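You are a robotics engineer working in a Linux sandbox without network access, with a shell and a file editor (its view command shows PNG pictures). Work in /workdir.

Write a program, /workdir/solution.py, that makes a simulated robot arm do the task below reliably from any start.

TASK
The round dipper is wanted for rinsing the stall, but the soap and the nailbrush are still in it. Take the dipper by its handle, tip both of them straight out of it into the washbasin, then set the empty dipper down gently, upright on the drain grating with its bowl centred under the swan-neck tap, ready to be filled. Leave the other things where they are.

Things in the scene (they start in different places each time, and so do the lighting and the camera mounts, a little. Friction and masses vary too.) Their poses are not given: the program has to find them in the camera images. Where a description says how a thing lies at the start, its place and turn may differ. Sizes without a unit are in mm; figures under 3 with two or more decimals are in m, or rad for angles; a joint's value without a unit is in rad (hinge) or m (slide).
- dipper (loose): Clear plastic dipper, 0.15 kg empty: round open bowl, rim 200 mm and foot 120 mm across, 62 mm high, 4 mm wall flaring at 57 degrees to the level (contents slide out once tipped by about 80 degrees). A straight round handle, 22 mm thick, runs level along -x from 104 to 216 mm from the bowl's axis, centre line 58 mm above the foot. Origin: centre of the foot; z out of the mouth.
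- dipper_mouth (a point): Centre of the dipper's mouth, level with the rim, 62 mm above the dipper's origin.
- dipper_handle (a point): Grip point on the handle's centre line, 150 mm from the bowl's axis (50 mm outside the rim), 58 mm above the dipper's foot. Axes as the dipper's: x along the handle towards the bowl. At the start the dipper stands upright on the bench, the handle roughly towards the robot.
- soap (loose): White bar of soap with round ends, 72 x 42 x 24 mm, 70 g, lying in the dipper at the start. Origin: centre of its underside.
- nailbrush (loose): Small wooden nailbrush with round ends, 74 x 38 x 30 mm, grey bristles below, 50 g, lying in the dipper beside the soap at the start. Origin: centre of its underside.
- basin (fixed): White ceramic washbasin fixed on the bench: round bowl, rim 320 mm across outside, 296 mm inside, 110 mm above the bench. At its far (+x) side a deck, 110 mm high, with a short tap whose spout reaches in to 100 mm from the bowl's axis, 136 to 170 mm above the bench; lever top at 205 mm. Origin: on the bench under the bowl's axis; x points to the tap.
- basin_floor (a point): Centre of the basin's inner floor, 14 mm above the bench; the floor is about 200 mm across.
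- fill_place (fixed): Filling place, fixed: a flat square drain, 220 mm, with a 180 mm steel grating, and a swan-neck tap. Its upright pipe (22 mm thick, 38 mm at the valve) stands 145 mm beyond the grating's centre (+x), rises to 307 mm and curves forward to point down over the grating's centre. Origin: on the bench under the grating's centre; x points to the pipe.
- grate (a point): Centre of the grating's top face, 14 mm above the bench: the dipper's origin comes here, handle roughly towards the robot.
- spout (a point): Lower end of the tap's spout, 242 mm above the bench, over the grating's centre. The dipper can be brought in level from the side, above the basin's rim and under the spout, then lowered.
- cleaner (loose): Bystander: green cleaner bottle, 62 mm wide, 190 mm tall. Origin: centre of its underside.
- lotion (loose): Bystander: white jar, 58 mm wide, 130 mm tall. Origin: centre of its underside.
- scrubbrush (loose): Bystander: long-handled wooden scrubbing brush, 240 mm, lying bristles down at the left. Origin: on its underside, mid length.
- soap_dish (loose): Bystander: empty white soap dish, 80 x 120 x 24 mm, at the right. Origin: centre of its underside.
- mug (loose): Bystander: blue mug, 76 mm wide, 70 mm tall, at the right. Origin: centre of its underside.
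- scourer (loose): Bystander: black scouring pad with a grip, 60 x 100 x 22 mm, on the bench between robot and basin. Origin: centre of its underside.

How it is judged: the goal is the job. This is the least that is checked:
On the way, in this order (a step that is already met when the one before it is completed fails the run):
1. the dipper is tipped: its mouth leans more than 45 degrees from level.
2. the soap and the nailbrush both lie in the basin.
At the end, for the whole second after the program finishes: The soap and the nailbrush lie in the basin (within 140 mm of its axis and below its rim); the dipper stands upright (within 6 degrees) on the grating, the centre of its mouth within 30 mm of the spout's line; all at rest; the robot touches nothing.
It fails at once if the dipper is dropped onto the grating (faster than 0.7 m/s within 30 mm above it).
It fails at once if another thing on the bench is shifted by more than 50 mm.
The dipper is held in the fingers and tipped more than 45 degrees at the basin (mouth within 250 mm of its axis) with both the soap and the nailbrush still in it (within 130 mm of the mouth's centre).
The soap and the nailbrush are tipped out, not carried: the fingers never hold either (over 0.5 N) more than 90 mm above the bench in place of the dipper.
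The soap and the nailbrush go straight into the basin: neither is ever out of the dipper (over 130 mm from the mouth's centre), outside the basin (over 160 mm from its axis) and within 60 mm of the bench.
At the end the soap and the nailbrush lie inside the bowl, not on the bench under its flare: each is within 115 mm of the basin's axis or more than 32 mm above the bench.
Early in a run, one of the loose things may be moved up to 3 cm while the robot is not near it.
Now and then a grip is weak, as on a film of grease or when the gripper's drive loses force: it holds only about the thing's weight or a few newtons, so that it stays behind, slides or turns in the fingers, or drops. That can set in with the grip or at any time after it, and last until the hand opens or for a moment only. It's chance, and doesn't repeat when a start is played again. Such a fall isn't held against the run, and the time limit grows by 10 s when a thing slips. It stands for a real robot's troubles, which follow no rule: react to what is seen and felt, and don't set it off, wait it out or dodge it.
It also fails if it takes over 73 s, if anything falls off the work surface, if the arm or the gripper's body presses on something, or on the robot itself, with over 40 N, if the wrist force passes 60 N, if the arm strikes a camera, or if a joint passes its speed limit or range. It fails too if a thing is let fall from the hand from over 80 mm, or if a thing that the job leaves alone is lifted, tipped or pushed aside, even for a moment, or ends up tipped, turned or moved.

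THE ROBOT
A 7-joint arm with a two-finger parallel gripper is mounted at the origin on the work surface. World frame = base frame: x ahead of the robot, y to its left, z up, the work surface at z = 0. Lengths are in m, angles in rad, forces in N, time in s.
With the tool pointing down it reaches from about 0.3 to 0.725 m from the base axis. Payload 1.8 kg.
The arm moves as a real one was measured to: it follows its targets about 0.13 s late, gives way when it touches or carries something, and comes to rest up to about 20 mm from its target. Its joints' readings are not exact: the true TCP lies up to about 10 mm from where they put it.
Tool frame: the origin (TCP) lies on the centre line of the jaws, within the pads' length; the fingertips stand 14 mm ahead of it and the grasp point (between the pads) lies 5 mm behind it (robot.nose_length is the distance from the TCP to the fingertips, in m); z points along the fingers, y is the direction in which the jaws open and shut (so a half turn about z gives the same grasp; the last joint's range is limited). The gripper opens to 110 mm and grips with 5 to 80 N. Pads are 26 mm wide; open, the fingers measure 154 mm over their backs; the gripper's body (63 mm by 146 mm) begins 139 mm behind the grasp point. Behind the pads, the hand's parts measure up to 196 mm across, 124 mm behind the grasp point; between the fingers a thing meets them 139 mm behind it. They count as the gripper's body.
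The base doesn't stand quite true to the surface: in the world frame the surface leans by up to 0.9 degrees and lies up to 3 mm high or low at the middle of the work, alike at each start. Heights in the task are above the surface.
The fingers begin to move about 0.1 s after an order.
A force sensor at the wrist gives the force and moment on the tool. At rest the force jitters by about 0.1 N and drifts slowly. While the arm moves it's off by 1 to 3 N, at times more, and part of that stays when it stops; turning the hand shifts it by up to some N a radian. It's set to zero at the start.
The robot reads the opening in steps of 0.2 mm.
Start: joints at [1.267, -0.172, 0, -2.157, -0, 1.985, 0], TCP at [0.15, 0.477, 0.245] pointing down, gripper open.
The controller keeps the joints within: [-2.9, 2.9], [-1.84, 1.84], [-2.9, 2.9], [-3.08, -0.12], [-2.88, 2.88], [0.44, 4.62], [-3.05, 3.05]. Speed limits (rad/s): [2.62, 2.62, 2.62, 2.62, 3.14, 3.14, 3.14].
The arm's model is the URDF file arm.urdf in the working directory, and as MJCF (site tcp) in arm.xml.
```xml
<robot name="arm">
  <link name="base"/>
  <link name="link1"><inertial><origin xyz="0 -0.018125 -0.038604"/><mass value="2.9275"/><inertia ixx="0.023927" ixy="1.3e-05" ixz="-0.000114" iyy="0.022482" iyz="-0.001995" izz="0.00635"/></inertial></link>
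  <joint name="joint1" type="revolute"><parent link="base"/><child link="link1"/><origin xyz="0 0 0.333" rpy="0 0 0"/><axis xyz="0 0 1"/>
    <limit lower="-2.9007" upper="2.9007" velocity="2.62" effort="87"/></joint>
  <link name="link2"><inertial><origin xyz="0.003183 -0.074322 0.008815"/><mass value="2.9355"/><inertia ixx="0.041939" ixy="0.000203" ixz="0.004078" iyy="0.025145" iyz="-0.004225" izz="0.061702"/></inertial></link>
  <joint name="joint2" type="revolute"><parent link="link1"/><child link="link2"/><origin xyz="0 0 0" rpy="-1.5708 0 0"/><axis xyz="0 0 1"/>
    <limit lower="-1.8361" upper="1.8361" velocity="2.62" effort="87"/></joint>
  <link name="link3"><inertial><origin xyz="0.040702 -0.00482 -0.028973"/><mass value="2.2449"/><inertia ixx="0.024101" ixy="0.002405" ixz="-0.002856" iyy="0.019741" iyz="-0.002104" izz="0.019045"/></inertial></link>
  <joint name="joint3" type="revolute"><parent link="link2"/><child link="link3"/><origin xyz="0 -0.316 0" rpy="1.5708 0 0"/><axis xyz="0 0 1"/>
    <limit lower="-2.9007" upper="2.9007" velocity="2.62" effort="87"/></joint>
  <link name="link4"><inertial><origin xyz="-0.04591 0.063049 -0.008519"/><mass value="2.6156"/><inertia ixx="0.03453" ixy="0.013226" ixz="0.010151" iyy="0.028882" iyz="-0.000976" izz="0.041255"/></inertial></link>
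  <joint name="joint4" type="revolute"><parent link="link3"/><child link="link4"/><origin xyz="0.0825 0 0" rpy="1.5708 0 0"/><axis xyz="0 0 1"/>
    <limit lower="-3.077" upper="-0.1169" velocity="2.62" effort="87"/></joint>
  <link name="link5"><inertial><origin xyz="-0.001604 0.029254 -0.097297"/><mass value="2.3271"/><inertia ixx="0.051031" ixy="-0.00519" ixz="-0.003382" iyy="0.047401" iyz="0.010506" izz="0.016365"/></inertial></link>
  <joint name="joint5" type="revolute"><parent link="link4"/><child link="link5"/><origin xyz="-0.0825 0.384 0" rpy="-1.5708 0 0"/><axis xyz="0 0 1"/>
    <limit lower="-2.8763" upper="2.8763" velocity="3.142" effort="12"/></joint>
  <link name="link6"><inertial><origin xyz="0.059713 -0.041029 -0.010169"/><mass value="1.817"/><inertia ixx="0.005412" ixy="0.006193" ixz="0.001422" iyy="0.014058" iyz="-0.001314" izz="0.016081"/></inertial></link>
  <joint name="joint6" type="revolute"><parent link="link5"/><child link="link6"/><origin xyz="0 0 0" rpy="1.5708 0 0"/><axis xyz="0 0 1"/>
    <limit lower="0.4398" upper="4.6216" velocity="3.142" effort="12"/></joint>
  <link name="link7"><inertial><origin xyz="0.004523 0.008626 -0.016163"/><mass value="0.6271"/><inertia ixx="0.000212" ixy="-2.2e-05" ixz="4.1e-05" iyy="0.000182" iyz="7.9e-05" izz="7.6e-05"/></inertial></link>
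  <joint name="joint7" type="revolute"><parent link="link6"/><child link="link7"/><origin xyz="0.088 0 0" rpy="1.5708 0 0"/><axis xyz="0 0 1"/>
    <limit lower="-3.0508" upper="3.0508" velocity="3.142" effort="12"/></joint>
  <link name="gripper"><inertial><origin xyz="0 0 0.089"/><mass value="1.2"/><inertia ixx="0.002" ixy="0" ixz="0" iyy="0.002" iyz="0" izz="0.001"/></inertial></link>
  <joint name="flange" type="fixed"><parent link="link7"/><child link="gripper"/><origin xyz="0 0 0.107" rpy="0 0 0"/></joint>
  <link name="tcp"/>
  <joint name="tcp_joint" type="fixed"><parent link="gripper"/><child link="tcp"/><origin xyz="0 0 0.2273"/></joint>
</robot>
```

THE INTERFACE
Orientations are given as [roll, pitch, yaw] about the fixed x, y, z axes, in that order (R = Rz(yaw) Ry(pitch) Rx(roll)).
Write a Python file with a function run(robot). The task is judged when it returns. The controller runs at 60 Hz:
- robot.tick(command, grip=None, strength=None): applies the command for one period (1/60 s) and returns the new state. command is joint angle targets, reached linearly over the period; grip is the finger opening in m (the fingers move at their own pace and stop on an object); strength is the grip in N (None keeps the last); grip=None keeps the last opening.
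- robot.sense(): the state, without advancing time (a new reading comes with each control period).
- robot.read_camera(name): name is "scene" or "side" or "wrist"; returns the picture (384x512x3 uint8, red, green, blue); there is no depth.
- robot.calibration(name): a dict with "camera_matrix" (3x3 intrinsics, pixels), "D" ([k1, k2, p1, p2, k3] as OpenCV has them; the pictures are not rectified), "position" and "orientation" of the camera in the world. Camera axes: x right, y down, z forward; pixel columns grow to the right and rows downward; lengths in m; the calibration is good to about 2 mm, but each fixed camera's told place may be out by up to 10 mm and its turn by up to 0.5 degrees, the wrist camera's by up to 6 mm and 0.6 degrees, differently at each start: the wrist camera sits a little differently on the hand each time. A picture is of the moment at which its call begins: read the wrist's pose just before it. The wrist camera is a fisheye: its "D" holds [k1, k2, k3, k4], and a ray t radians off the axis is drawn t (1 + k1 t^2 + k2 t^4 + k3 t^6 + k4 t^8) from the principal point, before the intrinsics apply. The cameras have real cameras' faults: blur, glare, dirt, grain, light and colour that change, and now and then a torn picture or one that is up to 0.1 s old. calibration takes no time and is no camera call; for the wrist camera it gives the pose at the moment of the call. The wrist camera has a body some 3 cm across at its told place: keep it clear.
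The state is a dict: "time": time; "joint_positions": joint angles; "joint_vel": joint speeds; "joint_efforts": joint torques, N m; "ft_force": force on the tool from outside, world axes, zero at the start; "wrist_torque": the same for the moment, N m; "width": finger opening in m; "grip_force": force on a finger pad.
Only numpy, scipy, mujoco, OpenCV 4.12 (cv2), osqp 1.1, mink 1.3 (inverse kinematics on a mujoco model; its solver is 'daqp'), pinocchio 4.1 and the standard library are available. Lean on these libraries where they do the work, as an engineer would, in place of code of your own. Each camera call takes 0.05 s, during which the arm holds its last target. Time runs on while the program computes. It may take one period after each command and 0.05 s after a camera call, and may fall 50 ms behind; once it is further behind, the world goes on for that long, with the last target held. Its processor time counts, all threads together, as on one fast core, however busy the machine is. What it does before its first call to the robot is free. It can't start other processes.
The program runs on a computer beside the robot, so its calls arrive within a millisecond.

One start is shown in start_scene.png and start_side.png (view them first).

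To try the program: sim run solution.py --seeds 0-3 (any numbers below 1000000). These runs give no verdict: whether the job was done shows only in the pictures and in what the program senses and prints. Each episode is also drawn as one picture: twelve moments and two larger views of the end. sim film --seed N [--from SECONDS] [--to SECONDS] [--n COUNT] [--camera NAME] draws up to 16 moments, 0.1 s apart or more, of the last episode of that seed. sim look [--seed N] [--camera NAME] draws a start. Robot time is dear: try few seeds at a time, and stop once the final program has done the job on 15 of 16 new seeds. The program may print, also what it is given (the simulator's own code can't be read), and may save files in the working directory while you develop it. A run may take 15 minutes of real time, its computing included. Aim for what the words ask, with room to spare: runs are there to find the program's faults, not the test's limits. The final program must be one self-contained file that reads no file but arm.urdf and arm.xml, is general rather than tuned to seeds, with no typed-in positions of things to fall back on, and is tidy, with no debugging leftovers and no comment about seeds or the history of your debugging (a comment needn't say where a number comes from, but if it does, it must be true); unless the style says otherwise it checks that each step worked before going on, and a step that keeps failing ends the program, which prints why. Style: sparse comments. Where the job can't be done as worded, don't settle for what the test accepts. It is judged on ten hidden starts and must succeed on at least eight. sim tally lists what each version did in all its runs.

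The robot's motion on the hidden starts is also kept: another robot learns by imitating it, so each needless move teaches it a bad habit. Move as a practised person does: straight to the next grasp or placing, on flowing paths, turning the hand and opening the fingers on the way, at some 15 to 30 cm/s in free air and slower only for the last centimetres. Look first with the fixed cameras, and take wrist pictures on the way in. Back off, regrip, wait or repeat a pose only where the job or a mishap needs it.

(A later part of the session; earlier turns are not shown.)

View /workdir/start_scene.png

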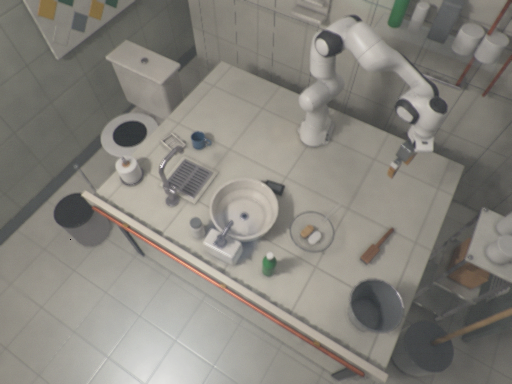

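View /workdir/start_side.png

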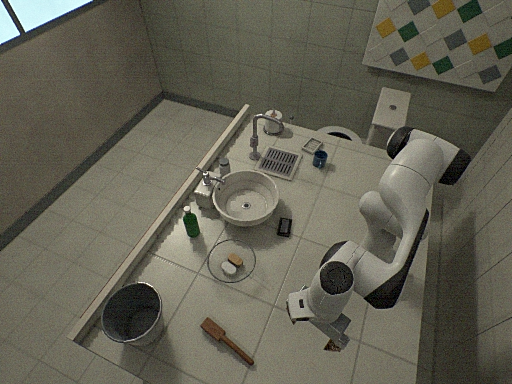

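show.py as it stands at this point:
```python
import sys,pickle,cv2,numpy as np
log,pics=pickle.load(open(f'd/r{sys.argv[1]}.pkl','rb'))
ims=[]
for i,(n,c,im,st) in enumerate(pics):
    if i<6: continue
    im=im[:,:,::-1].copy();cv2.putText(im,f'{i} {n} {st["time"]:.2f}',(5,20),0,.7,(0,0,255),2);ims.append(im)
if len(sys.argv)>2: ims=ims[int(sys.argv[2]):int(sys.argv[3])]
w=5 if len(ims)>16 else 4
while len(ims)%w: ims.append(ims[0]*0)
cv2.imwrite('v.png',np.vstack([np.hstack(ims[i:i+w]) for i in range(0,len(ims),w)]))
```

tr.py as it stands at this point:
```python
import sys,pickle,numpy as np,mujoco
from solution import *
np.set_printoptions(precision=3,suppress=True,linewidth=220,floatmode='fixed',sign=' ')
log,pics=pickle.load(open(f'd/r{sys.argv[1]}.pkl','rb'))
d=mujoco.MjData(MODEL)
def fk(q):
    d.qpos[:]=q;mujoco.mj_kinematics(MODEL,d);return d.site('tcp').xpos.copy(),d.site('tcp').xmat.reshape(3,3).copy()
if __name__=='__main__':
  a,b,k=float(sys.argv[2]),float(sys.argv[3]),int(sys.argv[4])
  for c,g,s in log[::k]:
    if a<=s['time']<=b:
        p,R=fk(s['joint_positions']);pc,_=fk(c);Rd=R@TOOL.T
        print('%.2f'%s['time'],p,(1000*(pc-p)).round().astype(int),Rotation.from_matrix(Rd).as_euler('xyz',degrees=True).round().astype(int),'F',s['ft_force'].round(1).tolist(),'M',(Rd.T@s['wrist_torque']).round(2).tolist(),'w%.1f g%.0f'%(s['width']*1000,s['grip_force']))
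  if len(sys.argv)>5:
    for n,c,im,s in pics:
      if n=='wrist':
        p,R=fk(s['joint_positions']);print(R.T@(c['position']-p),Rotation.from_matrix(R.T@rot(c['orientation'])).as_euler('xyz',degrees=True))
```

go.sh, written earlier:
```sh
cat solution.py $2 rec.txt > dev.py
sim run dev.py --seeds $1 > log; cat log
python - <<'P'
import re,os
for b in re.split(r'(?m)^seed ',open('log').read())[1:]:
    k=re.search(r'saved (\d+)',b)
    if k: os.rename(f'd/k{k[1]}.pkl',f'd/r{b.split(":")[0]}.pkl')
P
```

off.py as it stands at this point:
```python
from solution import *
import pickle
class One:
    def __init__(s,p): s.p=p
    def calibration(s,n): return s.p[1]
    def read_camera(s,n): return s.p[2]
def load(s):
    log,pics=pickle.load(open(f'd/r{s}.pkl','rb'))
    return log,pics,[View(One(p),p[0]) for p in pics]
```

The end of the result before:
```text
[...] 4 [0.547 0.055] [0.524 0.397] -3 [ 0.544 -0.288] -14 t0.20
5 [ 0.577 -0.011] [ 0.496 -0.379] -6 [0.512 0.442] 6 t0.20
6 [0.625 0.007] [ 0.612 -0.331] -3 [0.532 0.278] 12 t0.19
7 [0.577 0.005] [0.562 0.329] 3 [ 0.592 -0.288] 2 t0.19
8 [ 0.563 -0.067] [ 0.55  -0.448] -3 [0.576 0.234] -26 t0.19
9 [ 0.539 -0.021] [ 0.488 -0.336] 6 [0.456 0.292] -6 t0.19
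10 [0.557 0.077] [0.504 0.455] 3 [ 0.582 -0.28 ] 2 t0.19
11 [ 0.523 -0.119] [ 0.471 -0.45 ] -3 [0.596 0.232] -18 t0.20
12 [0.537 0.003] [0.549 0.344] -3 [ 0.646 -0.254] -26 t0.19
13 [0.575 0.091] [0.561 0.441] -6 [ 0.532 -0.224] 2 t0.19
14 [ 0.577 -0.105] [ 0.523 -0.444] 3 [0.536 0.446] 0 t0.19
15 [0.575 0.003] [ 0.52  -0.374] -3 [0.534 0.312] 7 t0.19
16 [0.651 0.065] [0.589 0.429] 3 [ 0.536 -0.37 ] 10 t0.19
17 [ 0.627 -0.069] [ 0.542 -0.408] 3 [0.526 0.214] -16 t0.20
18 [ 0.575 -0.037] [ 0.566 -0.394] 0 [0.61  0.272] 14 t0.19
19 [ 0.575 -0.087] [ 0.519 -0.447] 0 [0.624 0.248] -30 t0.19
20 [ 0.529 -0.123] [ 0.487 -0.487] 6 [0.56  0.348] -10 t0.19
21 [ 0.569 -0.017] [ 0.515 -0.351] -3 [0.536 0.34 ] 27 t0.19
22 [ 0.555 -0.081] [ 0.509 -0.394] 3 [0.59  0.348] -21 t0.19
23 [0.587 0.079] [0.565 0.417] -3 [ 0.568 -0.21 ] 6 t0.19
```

```bash
cd /workdir; sh go.sh 1-3
```

```text
seed 1: ran (17.97 s, 0.16 s of it while the program computed)
  peaks (forces smoothed over 0.04 s; joint_speed as a share of its limit): {'wrist_N': 5.83, 'joint_speed': 0.47}
  printed:
    [0.571 0.061 0.11 ] [0.547 0.361 0.014 0.    0.    0.   ] [ 0.524 -0.468  0.062  0.     0.    -0.052]
    seen [ 0.5256 -0.4725  0.0706  0.      0.     -0.0698]
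    seen [ 0.526  -0.4721  0.0696  0.      0.     -0.0698]
    seen [ 0.5259 -0.472   0.07    0.      0.     -0.1222]
    held [ 0.146   0.0023  0.0095 -0.0011 -0.0019  0.    ] 1.0
    hold 6.17 1.00 [ 0.   0.5 -4.1 -0.5  1.3 -0. ]
    hold 6.61 1.00 [-0.   0.7 -6.9  0.3  2.1  0. ]
    hold 7.04 1.00 [ 0.4  0.1 -5.4  0.8  2.2  0. ]
    hold 7.47 0.87 [ -0.6   1.  -15.6   1.5   6.    0.1]
    hold 7.54 0.87 [ 0.6  0.4 -7.9  0.7  2.8  0. ]
    hold 7.97 0.74 [ 0.4  1.5 -8.3  0.6  2.9  0. ]
    hold 8.24 0.68 [  0.3   0.7 -15.    0.3   5.5   0. ]
    basin [0.    0.004 0.   ] 0.24045792
    hold 8.68 0.81 [-0.   0.4 -8.6 -1.4  3.3 -0. ]
    hold 9.11 0.74 [ 0.6  0.1 -7.9  0.4  3.   0. ]
    hold 9.54 0.81 [ 0.  -1.1 -9.8 -0.4  3.6 -0. ]
    hold 9.97 0.81 [ 0.7 -1.8 -2.3  0.8  0.8  0. ]
    hold 10.41 1.00 [ 0.5 -1.9  2.4 -1.2 -0.7  0. ]
    hold 10.91 0.74 [ 0.6 -2.   3.3 -1.2 -1.1  0. ]
    hold 11.34 0.84 [ 0.3 -2.7  1.  -0.2 -0.1  0. ]
    hold 11.78 0.77 [ 0.4 -3.2 -5.1 -1.3  1.9 -0. ]
    hold 12.24 0.77 [ 0.3 -2.5 -1.2 -0.2  0.5 -0. ]
    hold 12.68 0.71 [ 0.2 -1.8 -8.9  0.3  3.5  0. ]
    hold 13.11 0.90 [ 0.5 -1.4 -6.   0.6  2.4  0. ]
    hold 13.43 0.90 [ 0.1 -0.5 -9.6  1.   3.7  0. ]
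    grate [-0.003  0.009  0.   ] 0.8130366 4
    hold 13.54 0.81 [ 0.3 -1.2 -6.4  0.2  2.5  0. ]
    grate [-0.003  0.009  0.   ] 0.86494017 5
    hold 13.66 0.77 [ 0.  -1.1 -8.8 -0.1  3.4 -0. ]
    grate [0.    0.012 0.   ] 0.8856907 3
    touch 0.0015687222367445214 3.8473745958816052 -0.13121713875458674 0.6999999999999211
    final [0.0102 0.0061 0.0645] 0.8189869 0
    saved 29770
seed 2: ran (9.63 s, 0.17 s of it while the program computed)
  peaks (forces smoothed over 0.04 s; joint_speed as a share of its limit): {'wrist_N': 4.68, 'joint_speed': 0.44}
  printed:
    [ 0.539 -0.107  0.11 ] [ 0.508  0.251  0.014  0.     0.    -0.105] [ 0.526 -0.4    0.062  0.     0.    -0.34 ]
    seen [ 0.5191 -0.422   0.0717  0.      0.     -0.3403]
    seen [ 0.5194 -0.4215  0.07    0.      0.     -0.3403]
    seen [ 0.519  -0.4215  0.0697  0.      0.     -0.3403]
    held [ 0.1453 -0.0009  0.0076 -0.0004 -0.0025  0.    ] 0.8709677419354839
    hold 5.82 0.74 [-0.2  0.2 -4.4  0.8  1.8  0. ]
    hold 6.25 0.77 [-0.2 -0.6 -6.8  0.2  2.4  0. ]
    hold 6.68 1.00 [-0.6  0.3 -6.   0.2  2.   0. ]
    hold 6.98 0.94 [ -2.   -2.7 -22.6   0.4   8.1   0. ]
    hold 7.05 0.97 [ -1.4  -2.8 -19.5   0.4   6.8   0. ]
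    hold 7.12 1.00 [ -1.6  -1.1 -24.3  -1.1   8.7  -0.1]
      7.1 s  the dipper has turned in the fingers
    saved 64090
seed 3: ran (17.43 s, 0.17 s of it while the program computed)
  peaks (forces smoothed over 0.04 s; joint_speed as a share of its limit): {'wrist_N': 5.19, 'joint_speed': 0.52}
  printed:
    [0.541 0.097 0.11 ] [ 0.551  0.438  0.014  0.     0.    -0.052] [ 0.624 -0.284  0.062  0.     0.     0.183]
    seen [ 0.6252 -0.2799  0.0712  0.      0.      0.1833]
    seen [ 0.625  -0.2796  0.0706  0.      0.      0.3054]
    seen [ 0.6251 -0.2798  0.071   0.      0.      0.3142]
    held [ 1.463e-01 -2.900e-03  9.400e-03 -1.000e-04 -2.100e-03  0.000e+00] 1.0
    hold 5.78 0.97 [ 0.   0.6 -4.6 -1.2  1.4 -0. ]
    hold 6.22 1.00 [-0.5 -0.4 -5.   0.2  1.9  0. ]
    hold 6.65 0.71 [-0.2 -0.2 -4.6  0.4  1.8  0. ]
    hold 7.08 0.77 [-1.2 -0.4 -6.   0.7  1.9  0. ]
    hold 7.57 0.71 [-1.4 -0.7 -7.4  0.4  3.2  0. ]
    basin [0.    0.008 0.   ] 0.23051327
    hold 8.00 0.84 [-0.   0.5 -5.  -0.6  1.9 -0. ]
    hold 8.43 0.84 [ 0.1 -1.6 -5.   0.5  2.4  0. ]
    hold 8.87 0.90 [ 0.7 -1.4 -4.8 -0.4  1.7 -0. ]
    hold 9.30 0.94 [ 1.1 -1.8 -0.4  0.2  0.4  0. ]
    hold 9.73 0.87 [ 0.7 -0.9  2.9 -0.9 -1.   0. ]
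    hold 10.23 0.97 [ 0.6 -1.4  5.5 -0.1 -2.2  0. ]
    hold 10.67 0.97 [ 0.7 -1.   4.8 -0.7 -2.   0. ]
    hold 11.10 1.00 [ 1.1 -1.7  2.9 -0.7 -1.2  0. ]
    hold 11.57 0.87 [ 0.3 -1.5 -4.8 -1.6  1.8 -0. ]
    hold 12.00 0.77 [ 0.1  0.2  2.7 -0.4 -1.1  0. ]
    hold 12.43 0.84 [-0.1  0.3  0.7  0.1 -0.2 -0. ]
    hold 12.88 0.84 [-0.6 -0.4 -1.2  0.2  0.5  0. ]
    grate [-0.018  0.015  0.   ] 0.96850544 0
    hold 13.00 0.74 [-1.   0.1 -2.  -0.5  0.7 -0. ]
    grate [-0.018  0.015  0.   ] 0.9678896 0
    hold 13.12 0.71 [-1.4 -0.  -2.7 -0.4  0.8 -0. ]
    grate [-0.003  0.012  0.   ] 0.990665 0
    touch 0.0009891628825960397 3.686239900865346 -0.15080989711801496 0.6999999999999211
    final None 0.8333043 0
    saved 69297
seed 1 drawn, picture: /workdir/pics/film_28_1.png
seed 2 drawn, picture: /workdir/pics/film_28_2.png
seed 3 drawn, picture: /workdir/pics/film_28_3.png
3 run
```

```bash
cd /workdir; cat > show.py <<'E'
import sys,pickle,cv2,numpy as np
ims=[]
for a in sys.argv[1:]:
  s,idx=a.split(':')
  log,pics=pickle.load(open(f'd/r{s}.pkl','rb'))
  for i in (eval(f'[*({idx},)]') if idx else range(6,len(pics))):
    n,c,im,st=pics[i]
    im=im[:,:,::-1].copy();cv2.putText(im,f'{s}:{i} {n} {st["time"]:.2f}',(5,375),0,.7,(0,0,255),2);ims.append(im)
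w=5 if len(ims)>16 else 4
while len(ims)%w: ims.append(ims[0]*0)
cv2.imwrite('v.png',np.vstack([np.hstack(ims[i:i+w]) for i in range(0,len(ims),w)]))
E
python show.py 1:6,8,-3,-1 2:9,12,13,15 2:16,17,18,8 3:6,8,-3,-1; python tr.py 2 5 8 4
```

View /workdir/v.png

```text
5.03 [ 0.380 -0.374  0.055] [ 5  0  3] [  0   0 -20] F [-1.9, -0.3, -1.5] M [0.06, 0.2, -0.01] w70.1 g0
5.10 [ 0.381 -0.374  0.053] [ 5  0  5] [  0   0 -20] F [-1.0, -0.8, -1.1] M [0.05, 0.16, -0.0] w70.1 g0
5.17 [ 0.381 -0.374  0.053] [ 5  0  6] [  0   0 -20] F [-1.3, -0.7, 0.4] M [0.05, 0.16, -0.01] w68.4 g0
5.23 [ 0.382 -0.374  0.053] [ 4  1  7] [  0   0 -20] F [-1.2, -0.5, 0.2] M [0.03, 0.15, -0.02] w50.1 g0
5.30 [ 0.382 -0.374  0.053] [ 4  1  7] [  0   0 -20] F [-1.6, 0.2, -0.1] M [0.21, 0.26, -0.02] w24.5 g0
5.37 [ 0.383 -0.374  0.053] [ 4  0  6] [  0   0 -20] F [-1.8, -0.2, -0.6] M [0.03, 0.27, -0.04] w18.1 g70
5.48 [ 0.383 -0.374  0.053] [ 4  0  7] [  0   0 -20] F [-1.7, -0.2, -0.5] M [0.07, 0.24, -0.02] w18.1 g70
5.55 [ 0.383 -0.374  0.053] [ 4  1  9] [  0   0 -20] F [-1.6, -0.5, -0.6] M [0.04, 0.23, -0.02] w18.1 g70
5.62 [ 0.383 -0.374  0.053] [  4   1  13] [  0   0 -20] F [-1.7, -0.5, -0.5] M [0.05, 0.24, -0.02] w18.1 g70
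5.68 [ 0.383 -0.374  0.054] [  4   1  20] [  0   0 -20] F [-1.7, -0.4, -1.3] M [0.04, 0.38, -0.02] w18.1 g70
5.75 [ 0.383 -0.375  0.055] [  3   2  30] [  0   0 -20] F [-1.4, -0.6, -2.2] M [0.01, 0.44, -0.02] w18.1 g70
5.82 [ 0.384 -0.375  0.059] [  3   3  44] [  0   0 -20] F [-1.2, -0.8, -4.0] M [-0.09, 0.51, -0.07] w18.1 g70
5.93 [ 0.384 -0.373  0.073] [  2   2  58] [  0   0 -19] F [-1.9, -1.5, -5.4] M [0.0, 0.63, -0.04] w18.1 g70
6.00 [ 0.385 -0.373  0.087] [  0   3  65] [  1   0 -19] F [-1.5, -1.0, -5.2] M [-0.03, 0.69, -0.03] w18.1 g70
6.07 [ 0.386 -0.372  0.104] [-2  4 66] [  1   0 -19] F [-2.2, -0.6, -3.4] M [0.01, 0.61, -0.02] w18.1 g70
6.13 [ 0.388 -0.371  0.126] [-6  9 61] [  1   0 -19] F [-0.9, -1.3, -3.4] M [-0.08, 0.51, -0.03] w18.1 g70
6.20 [ 0.388 -0.369  0.148] [-9 15 52] [  1   0 -19] F [-0.1, -0.8, -2.6] M [-0.12, 0.45, -0.04] w18.1 g70
6.32 [ 0.385 -0.361  0.182] [-14  29  27] [  1  -1 -18] F [-1.7, -0.7, -0.4] M [-0.07, 0.55, -0.04] w18.1 g70
6.38 [ 0.383 -0.353  0.196] [-17  38  14] [  1  -1 -18] F [-1.6, -2.0, -0.8] M [-0.28, 0.46, -0.08] w18.1 g70
6.45 [ 0.380 -0.341  0.204] [-21  45   2] [  1  -1 -16] F [-0.3, -2.4, 0.9] M [-0.29, 0.43, -0.1] w18.1 g70
6.52 [ 0.377 -0.325  0.207] [-23  48  -4] [  1  -1 -15] F [-0.5, -2.7, -0.3] M [-0.25, 0.44, -0.09] w18.1 g70
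6.58 [ 0.373 -0.306  0.205] [-25  49  -5] [  1   0 -13] F [-0.1, -2.2, -1.7] M [-0.17, 0.46, -0.06] w18.1 g70
6.65 [ 0.368 -0.285  0.199] [-24  47  -4] [  1   0 -11] F [-1.4, -2.1, -3.6] M [-0.1, 0.48, -0.04] w18.1 g70
6.77 [ 0.357 -0.247  0.189] [-19  41   3] [ 1  1 -8] F [0.3, 0.7, -3.7] M [0.1, 0.71, -0.03] w18.1 g70
6.83 [ 0.352 -0.227  0.185] [-15  39   5] [ 1  2 -6] F [-0.9, -1.1, -1.2] M [-0.33, 0.19, -0.19] w18.1 g70
6.90 [ 0.350 -0.208  0.183] [-12  38   6] [ 1  2 -4] F [-1.8, -1.1, -0.0] M [-0.17, 0.15, -0.05] w18.1 g70
6.97 [ 0.349 -0.190  0.183] [-9 37  6] [ 1  1 -1] F [-0.8, -1.2, -2.7] M [-0.13, 0.69, -0.06] w18.1 g70
7.18 [ 0.347 -0.132  0.179] [-2 24 10] [ 1  1  5] F [-0.5, 0.5, -2.5] M [0.21, 0.48, 0.04] w18.1 g70
7.25 [ 0.347 -0.118  0.178] [-2 10 12] [ 1  1  7] F [-1.1, 0.7, -2.3] M [0.28, 0.52, 0.06] w18.1 g70
7.32 [ 0.348 -0.108  0.178] [-1  0 14] [ 1  1  8] F [-1.9, 1.2, -3.0] M [0.36, 0.47, 0.07] w18.1 g70
7.38 [ 0.349 -0.103  0.180] [ 0 -6 15] [ 0  1  8] F [-1.1, 1.3, -2.9] M [0.3, 0.52, 0.06] w18.1 g70
7.45 [ 0.350 -0.102  0.181] [ 0 -9 16] [ 0  1  8] F [-0.6, 0.3, -2.5] M [0.19, 0.44, 0.02] w18.1 g70
7.52 [ 0.350 -0.102  0.182] [  1 -10  17] [ 0  1  8] F [-0.5, -0.2, -2.8] M [0.03, 0.52, -0.02] w18.1 g70
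7.58 [ 0.350 -0.104  0.183] [  2 -10  18] [ 0  1  8] F [-0.8, -0.6, -2.3] M [0.0, 0.58, -0.01] w18.1 g70
7.65 [ 0.351 -0.105  0.184] [ 3 -9 19] [ 0  1  8] F [-1.2, -0.9, -2.7] M [-0.0, 0.61, -0.02] w18.1 g70
7.72 [ 0.352 -0.107  0.186] [ 3 -9 19] [ 0  0  8] F [-1.0, -0.8, -3.2] M [-0.02, 0.6, -0.01] w18.1 g70
7.78 [ 0.353 -0.108  0.188] [ 2 -8 18] [ 0  0  7] F [-1.5, -0.7, -2.9] M [-0.03, 0.59, -0.01] w18.1 g70
7.85 [ 0.355 -0.109  0.190] [ 1 -8 17] [ 0  0  7] F [-1.3, -1.1, -2.7] M [-0.02, 0.57, -0.03] w18.1 g70
7.92 [ 0.356 -0.109  0.191] [ 1 -8 16] [ 0  0  7] F [-1.0, -0.9, -2.4] M [-0.01, 0.57, -0.01] w18.1 g70
7.98 [ 0.357 -0.109  0.193] [ 0 -8 15] [ 0  0  7] F [-0.9, -0.5, -2.3] M [-0.0, 0.57, -0.03] w18.1 g70
```

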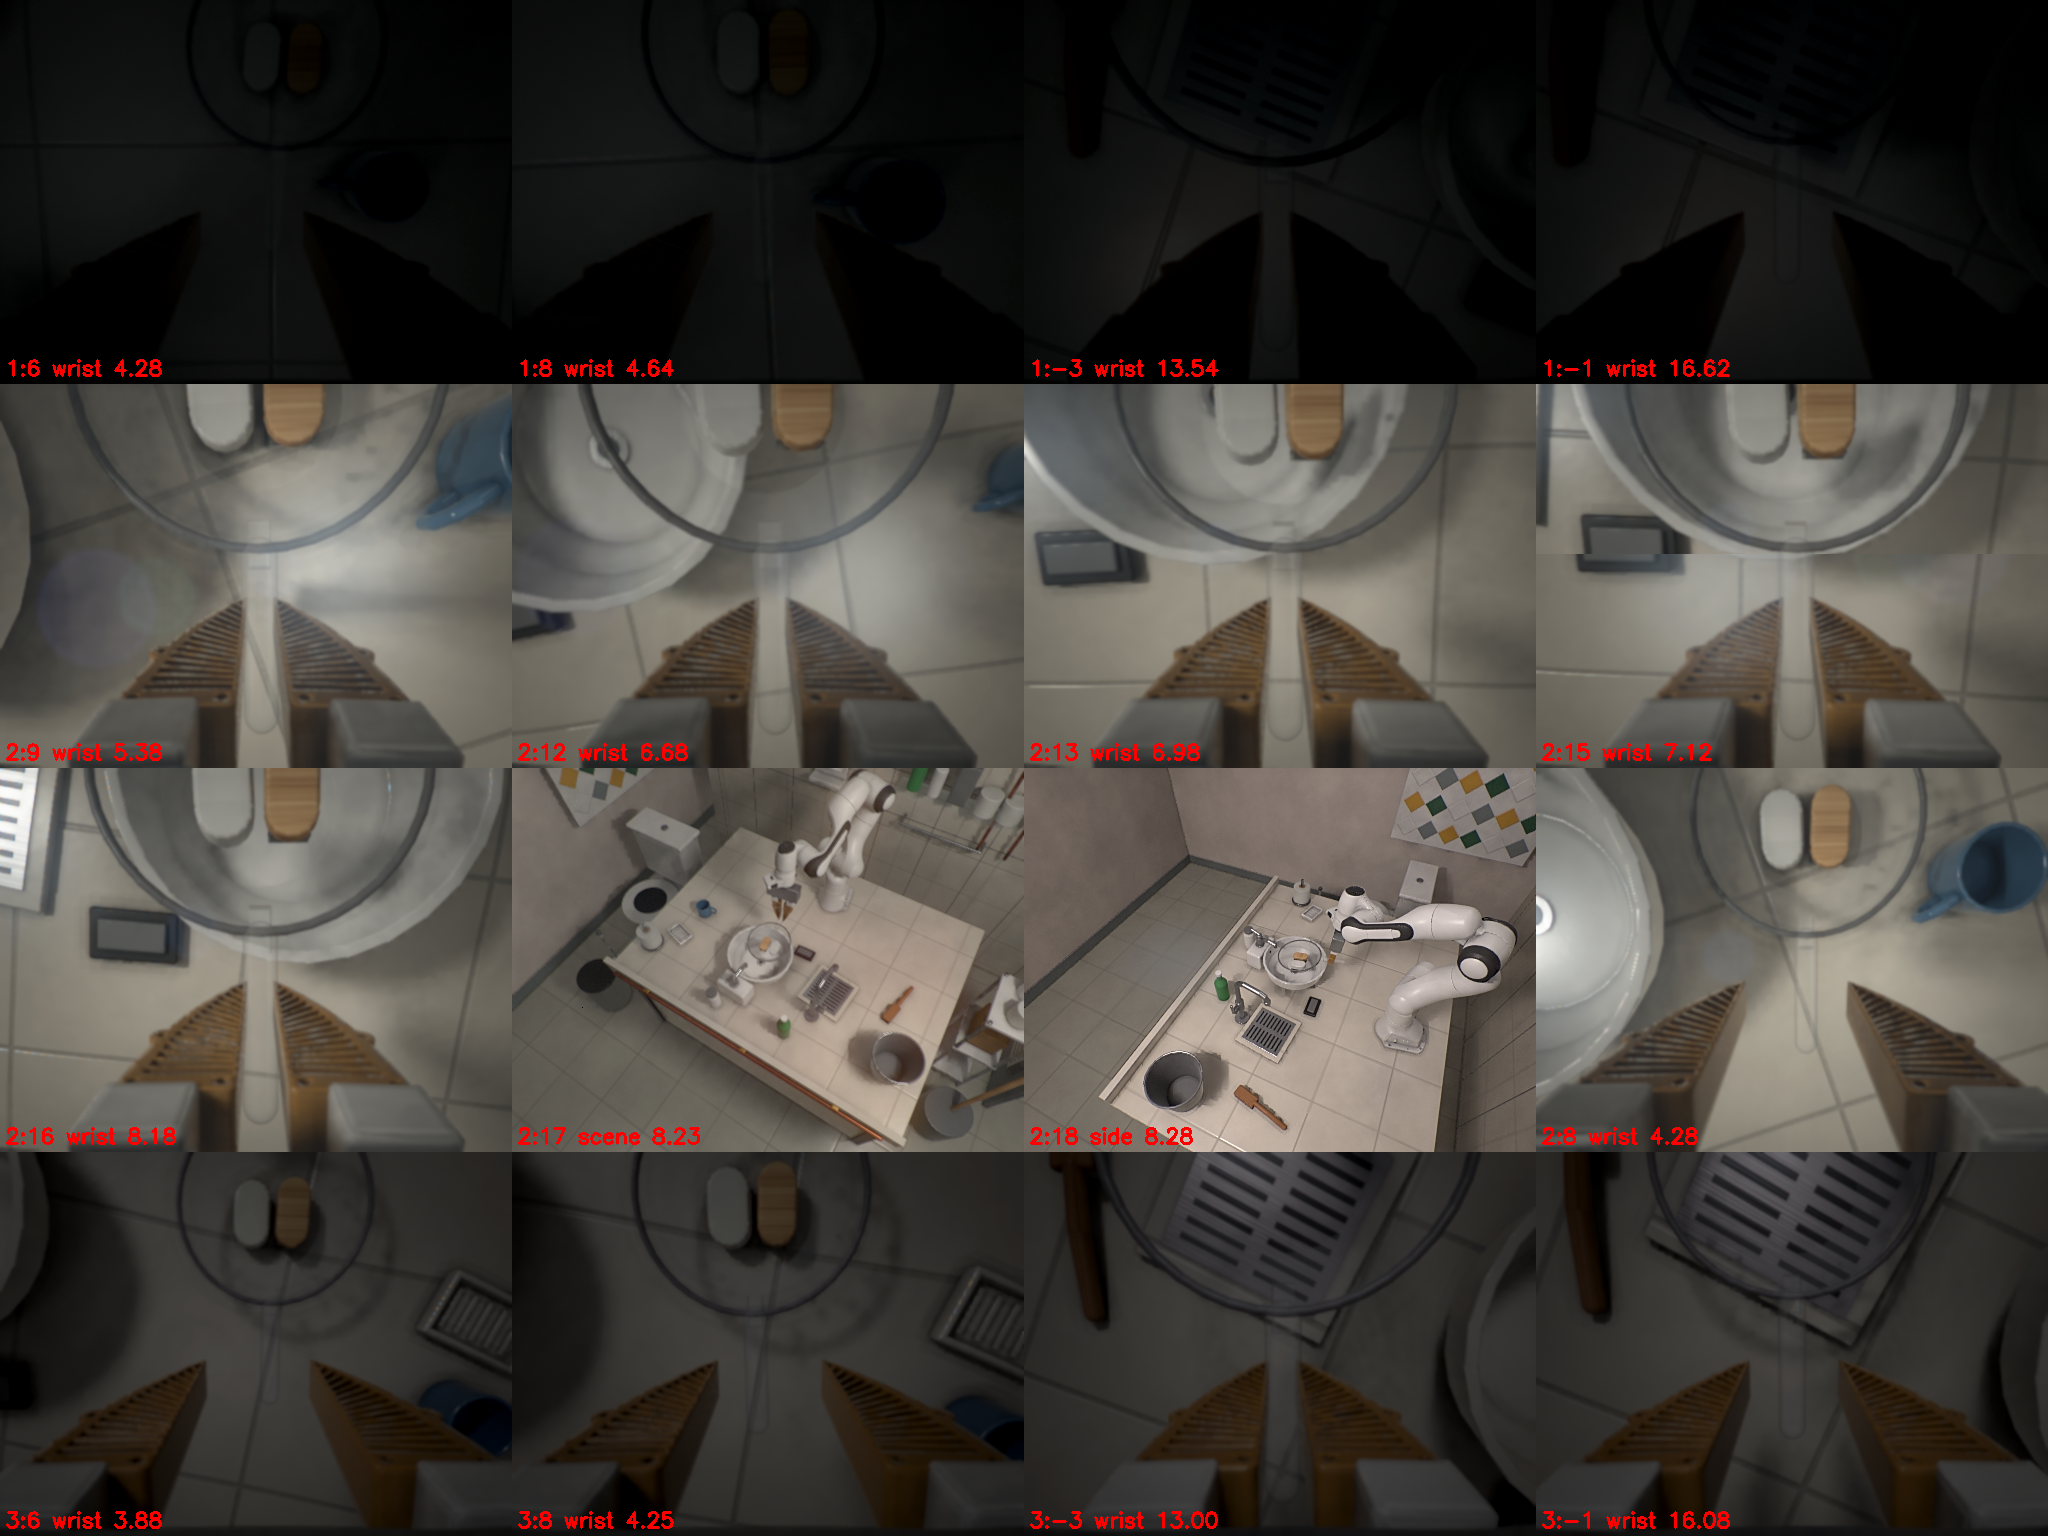

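```bash
cd /workdir; cat > ident.py <<'E'
import pickle,numpy as np
from scipy.signal import savgol_filter as sg
np.set_printoptions(precision=4,suppress=True,linewidth=200)
for seeds in ([0],[1],[3],[0,1,2,3]):
  print(seeds)
  for j in range(7):
    A=[];B=[]
    for s in seeds:
        log,_=pickle.load(open(f'd/r{s}.pkl','rb'))
        T=np.array([x[2]['time'] for x in log]);t=np.arange(T[0],T[-1],1/60)
        C=np.array([x[0][j] for x in log]);c=C[np.searchsorted(T,t+1e-3)-1]
        q=np.interp(t,T,[x[2]['joint_positions'][j] for x in log]);w=np.interp(t,T,[x[2]['grip_force']>30 for x in log])
        v=sg(q,9,3,1,1/60);a=sg(q,15,3,2,1/60);m=abs(v)>.02
        A.append(np.c_[v,np.sign(v),a,w,w*0+1][m]);B.append((c-q)[m])
    A=np.vstack(A);B=np.hstack(B)
    if len(B)>10:
        x=np.linalg.lstsq(A,B,rcond=None)[0];print(j,x,np.std(B-A@x).round(4),len(B))
E
python ident.py
```

```text
[0]
0 [ 0.1294  0.0176  0.0112 -0.0024  0.0022] 0.0059 521
1 [ 0.1821  0.0204  0.0239 -0.0063 -0.0129] 0.0124 749
2 [-0.2652  0.0239  0.0299 -0.0037  0.0041] 0.0065 58
3 [0.2073 0.0107 0.0203 0.0009 0.0005] 0.0192 670
4 [0.116  0.0282 0.0026 0.0009 0.0009] 0.0063 326
5 [ 0.15    0.0132  0.0079  0.0047 -0.0083] 0.0089 680
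6 [ 0.1265  0.0226  0.0066 -0.0042  0.0059] 0.0108 462
[1]
0 [ 0.1374  0.017   0.0122 -0.0016  0.0008] 0.008 607
1 [ 0.1874  0.0182  0.0233 -0.0072 -0.0109] 0.0139 809
2 [-0.0668  0.0193  0.0227 -0.0025  0.0002] 0.01 182
3 [0.2083 0.0094 0.0195 0.0012 0.0006] 0.0164 689
4 [ 0.1162  0.0274  0.0037  0.0048 -0.0026] 0.0062 545
5 [ 0.1574  0.0063  0.0086  0.0034 -0.0062] 0.0137 682
6 [ 0.1252  0.0229  0.008   0.0041 -0.0023] 0.0094 594
[3]
0 [ 0.135   0.0156  0.0117 -0.0011 -0.0006] 0.0084 602
1 [ 0.1898  0.0174  0.0233 -0.0038 -0.0119] 0.0135 796
2 [-0.0644  0.0165  0.0217 -0.0088  0.0044] 0.0118 153
3 [0.2024 0.011  0.0199 0.002  0.0002] 0.0169 679
4 [0.1172 0.0264 0.0036 0.001  0.001 ] 0.0062 533
5 [ 0.1586  0.0066  0.0093  0.0044 -0.0083] 0.0119 680
6 [ 0.1249  0.0264  0.008  -0.0026  0.0047] 0.0093 599
[0, 1, 2, 3]
0 [ 0.1356  0.0156  0.0119 -0.0015  0.0003] 0.0078 2033
1 [ 0.1867  0.0186  0.0235 -0.0055 -0.0122] 0.0135 2717
2 [-0.0646  0.0173  0.0224 -0.0056  0.003 ] 0.0103 441
3 [ 0.2053  0.01    0.0196 -0.0002  0.0013] 0.0171 2409
4 [ 0.1168  0.0271  0.0034  0.0028 -0.0008] 0.006 1579
5 [ 0.1562  0.0071  0.0089  0.0037 -0.0069] 0.0123 2356
6 [0.1273 0.0224 0.0077 0.0018 0.0004] 0.0096 1935
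```

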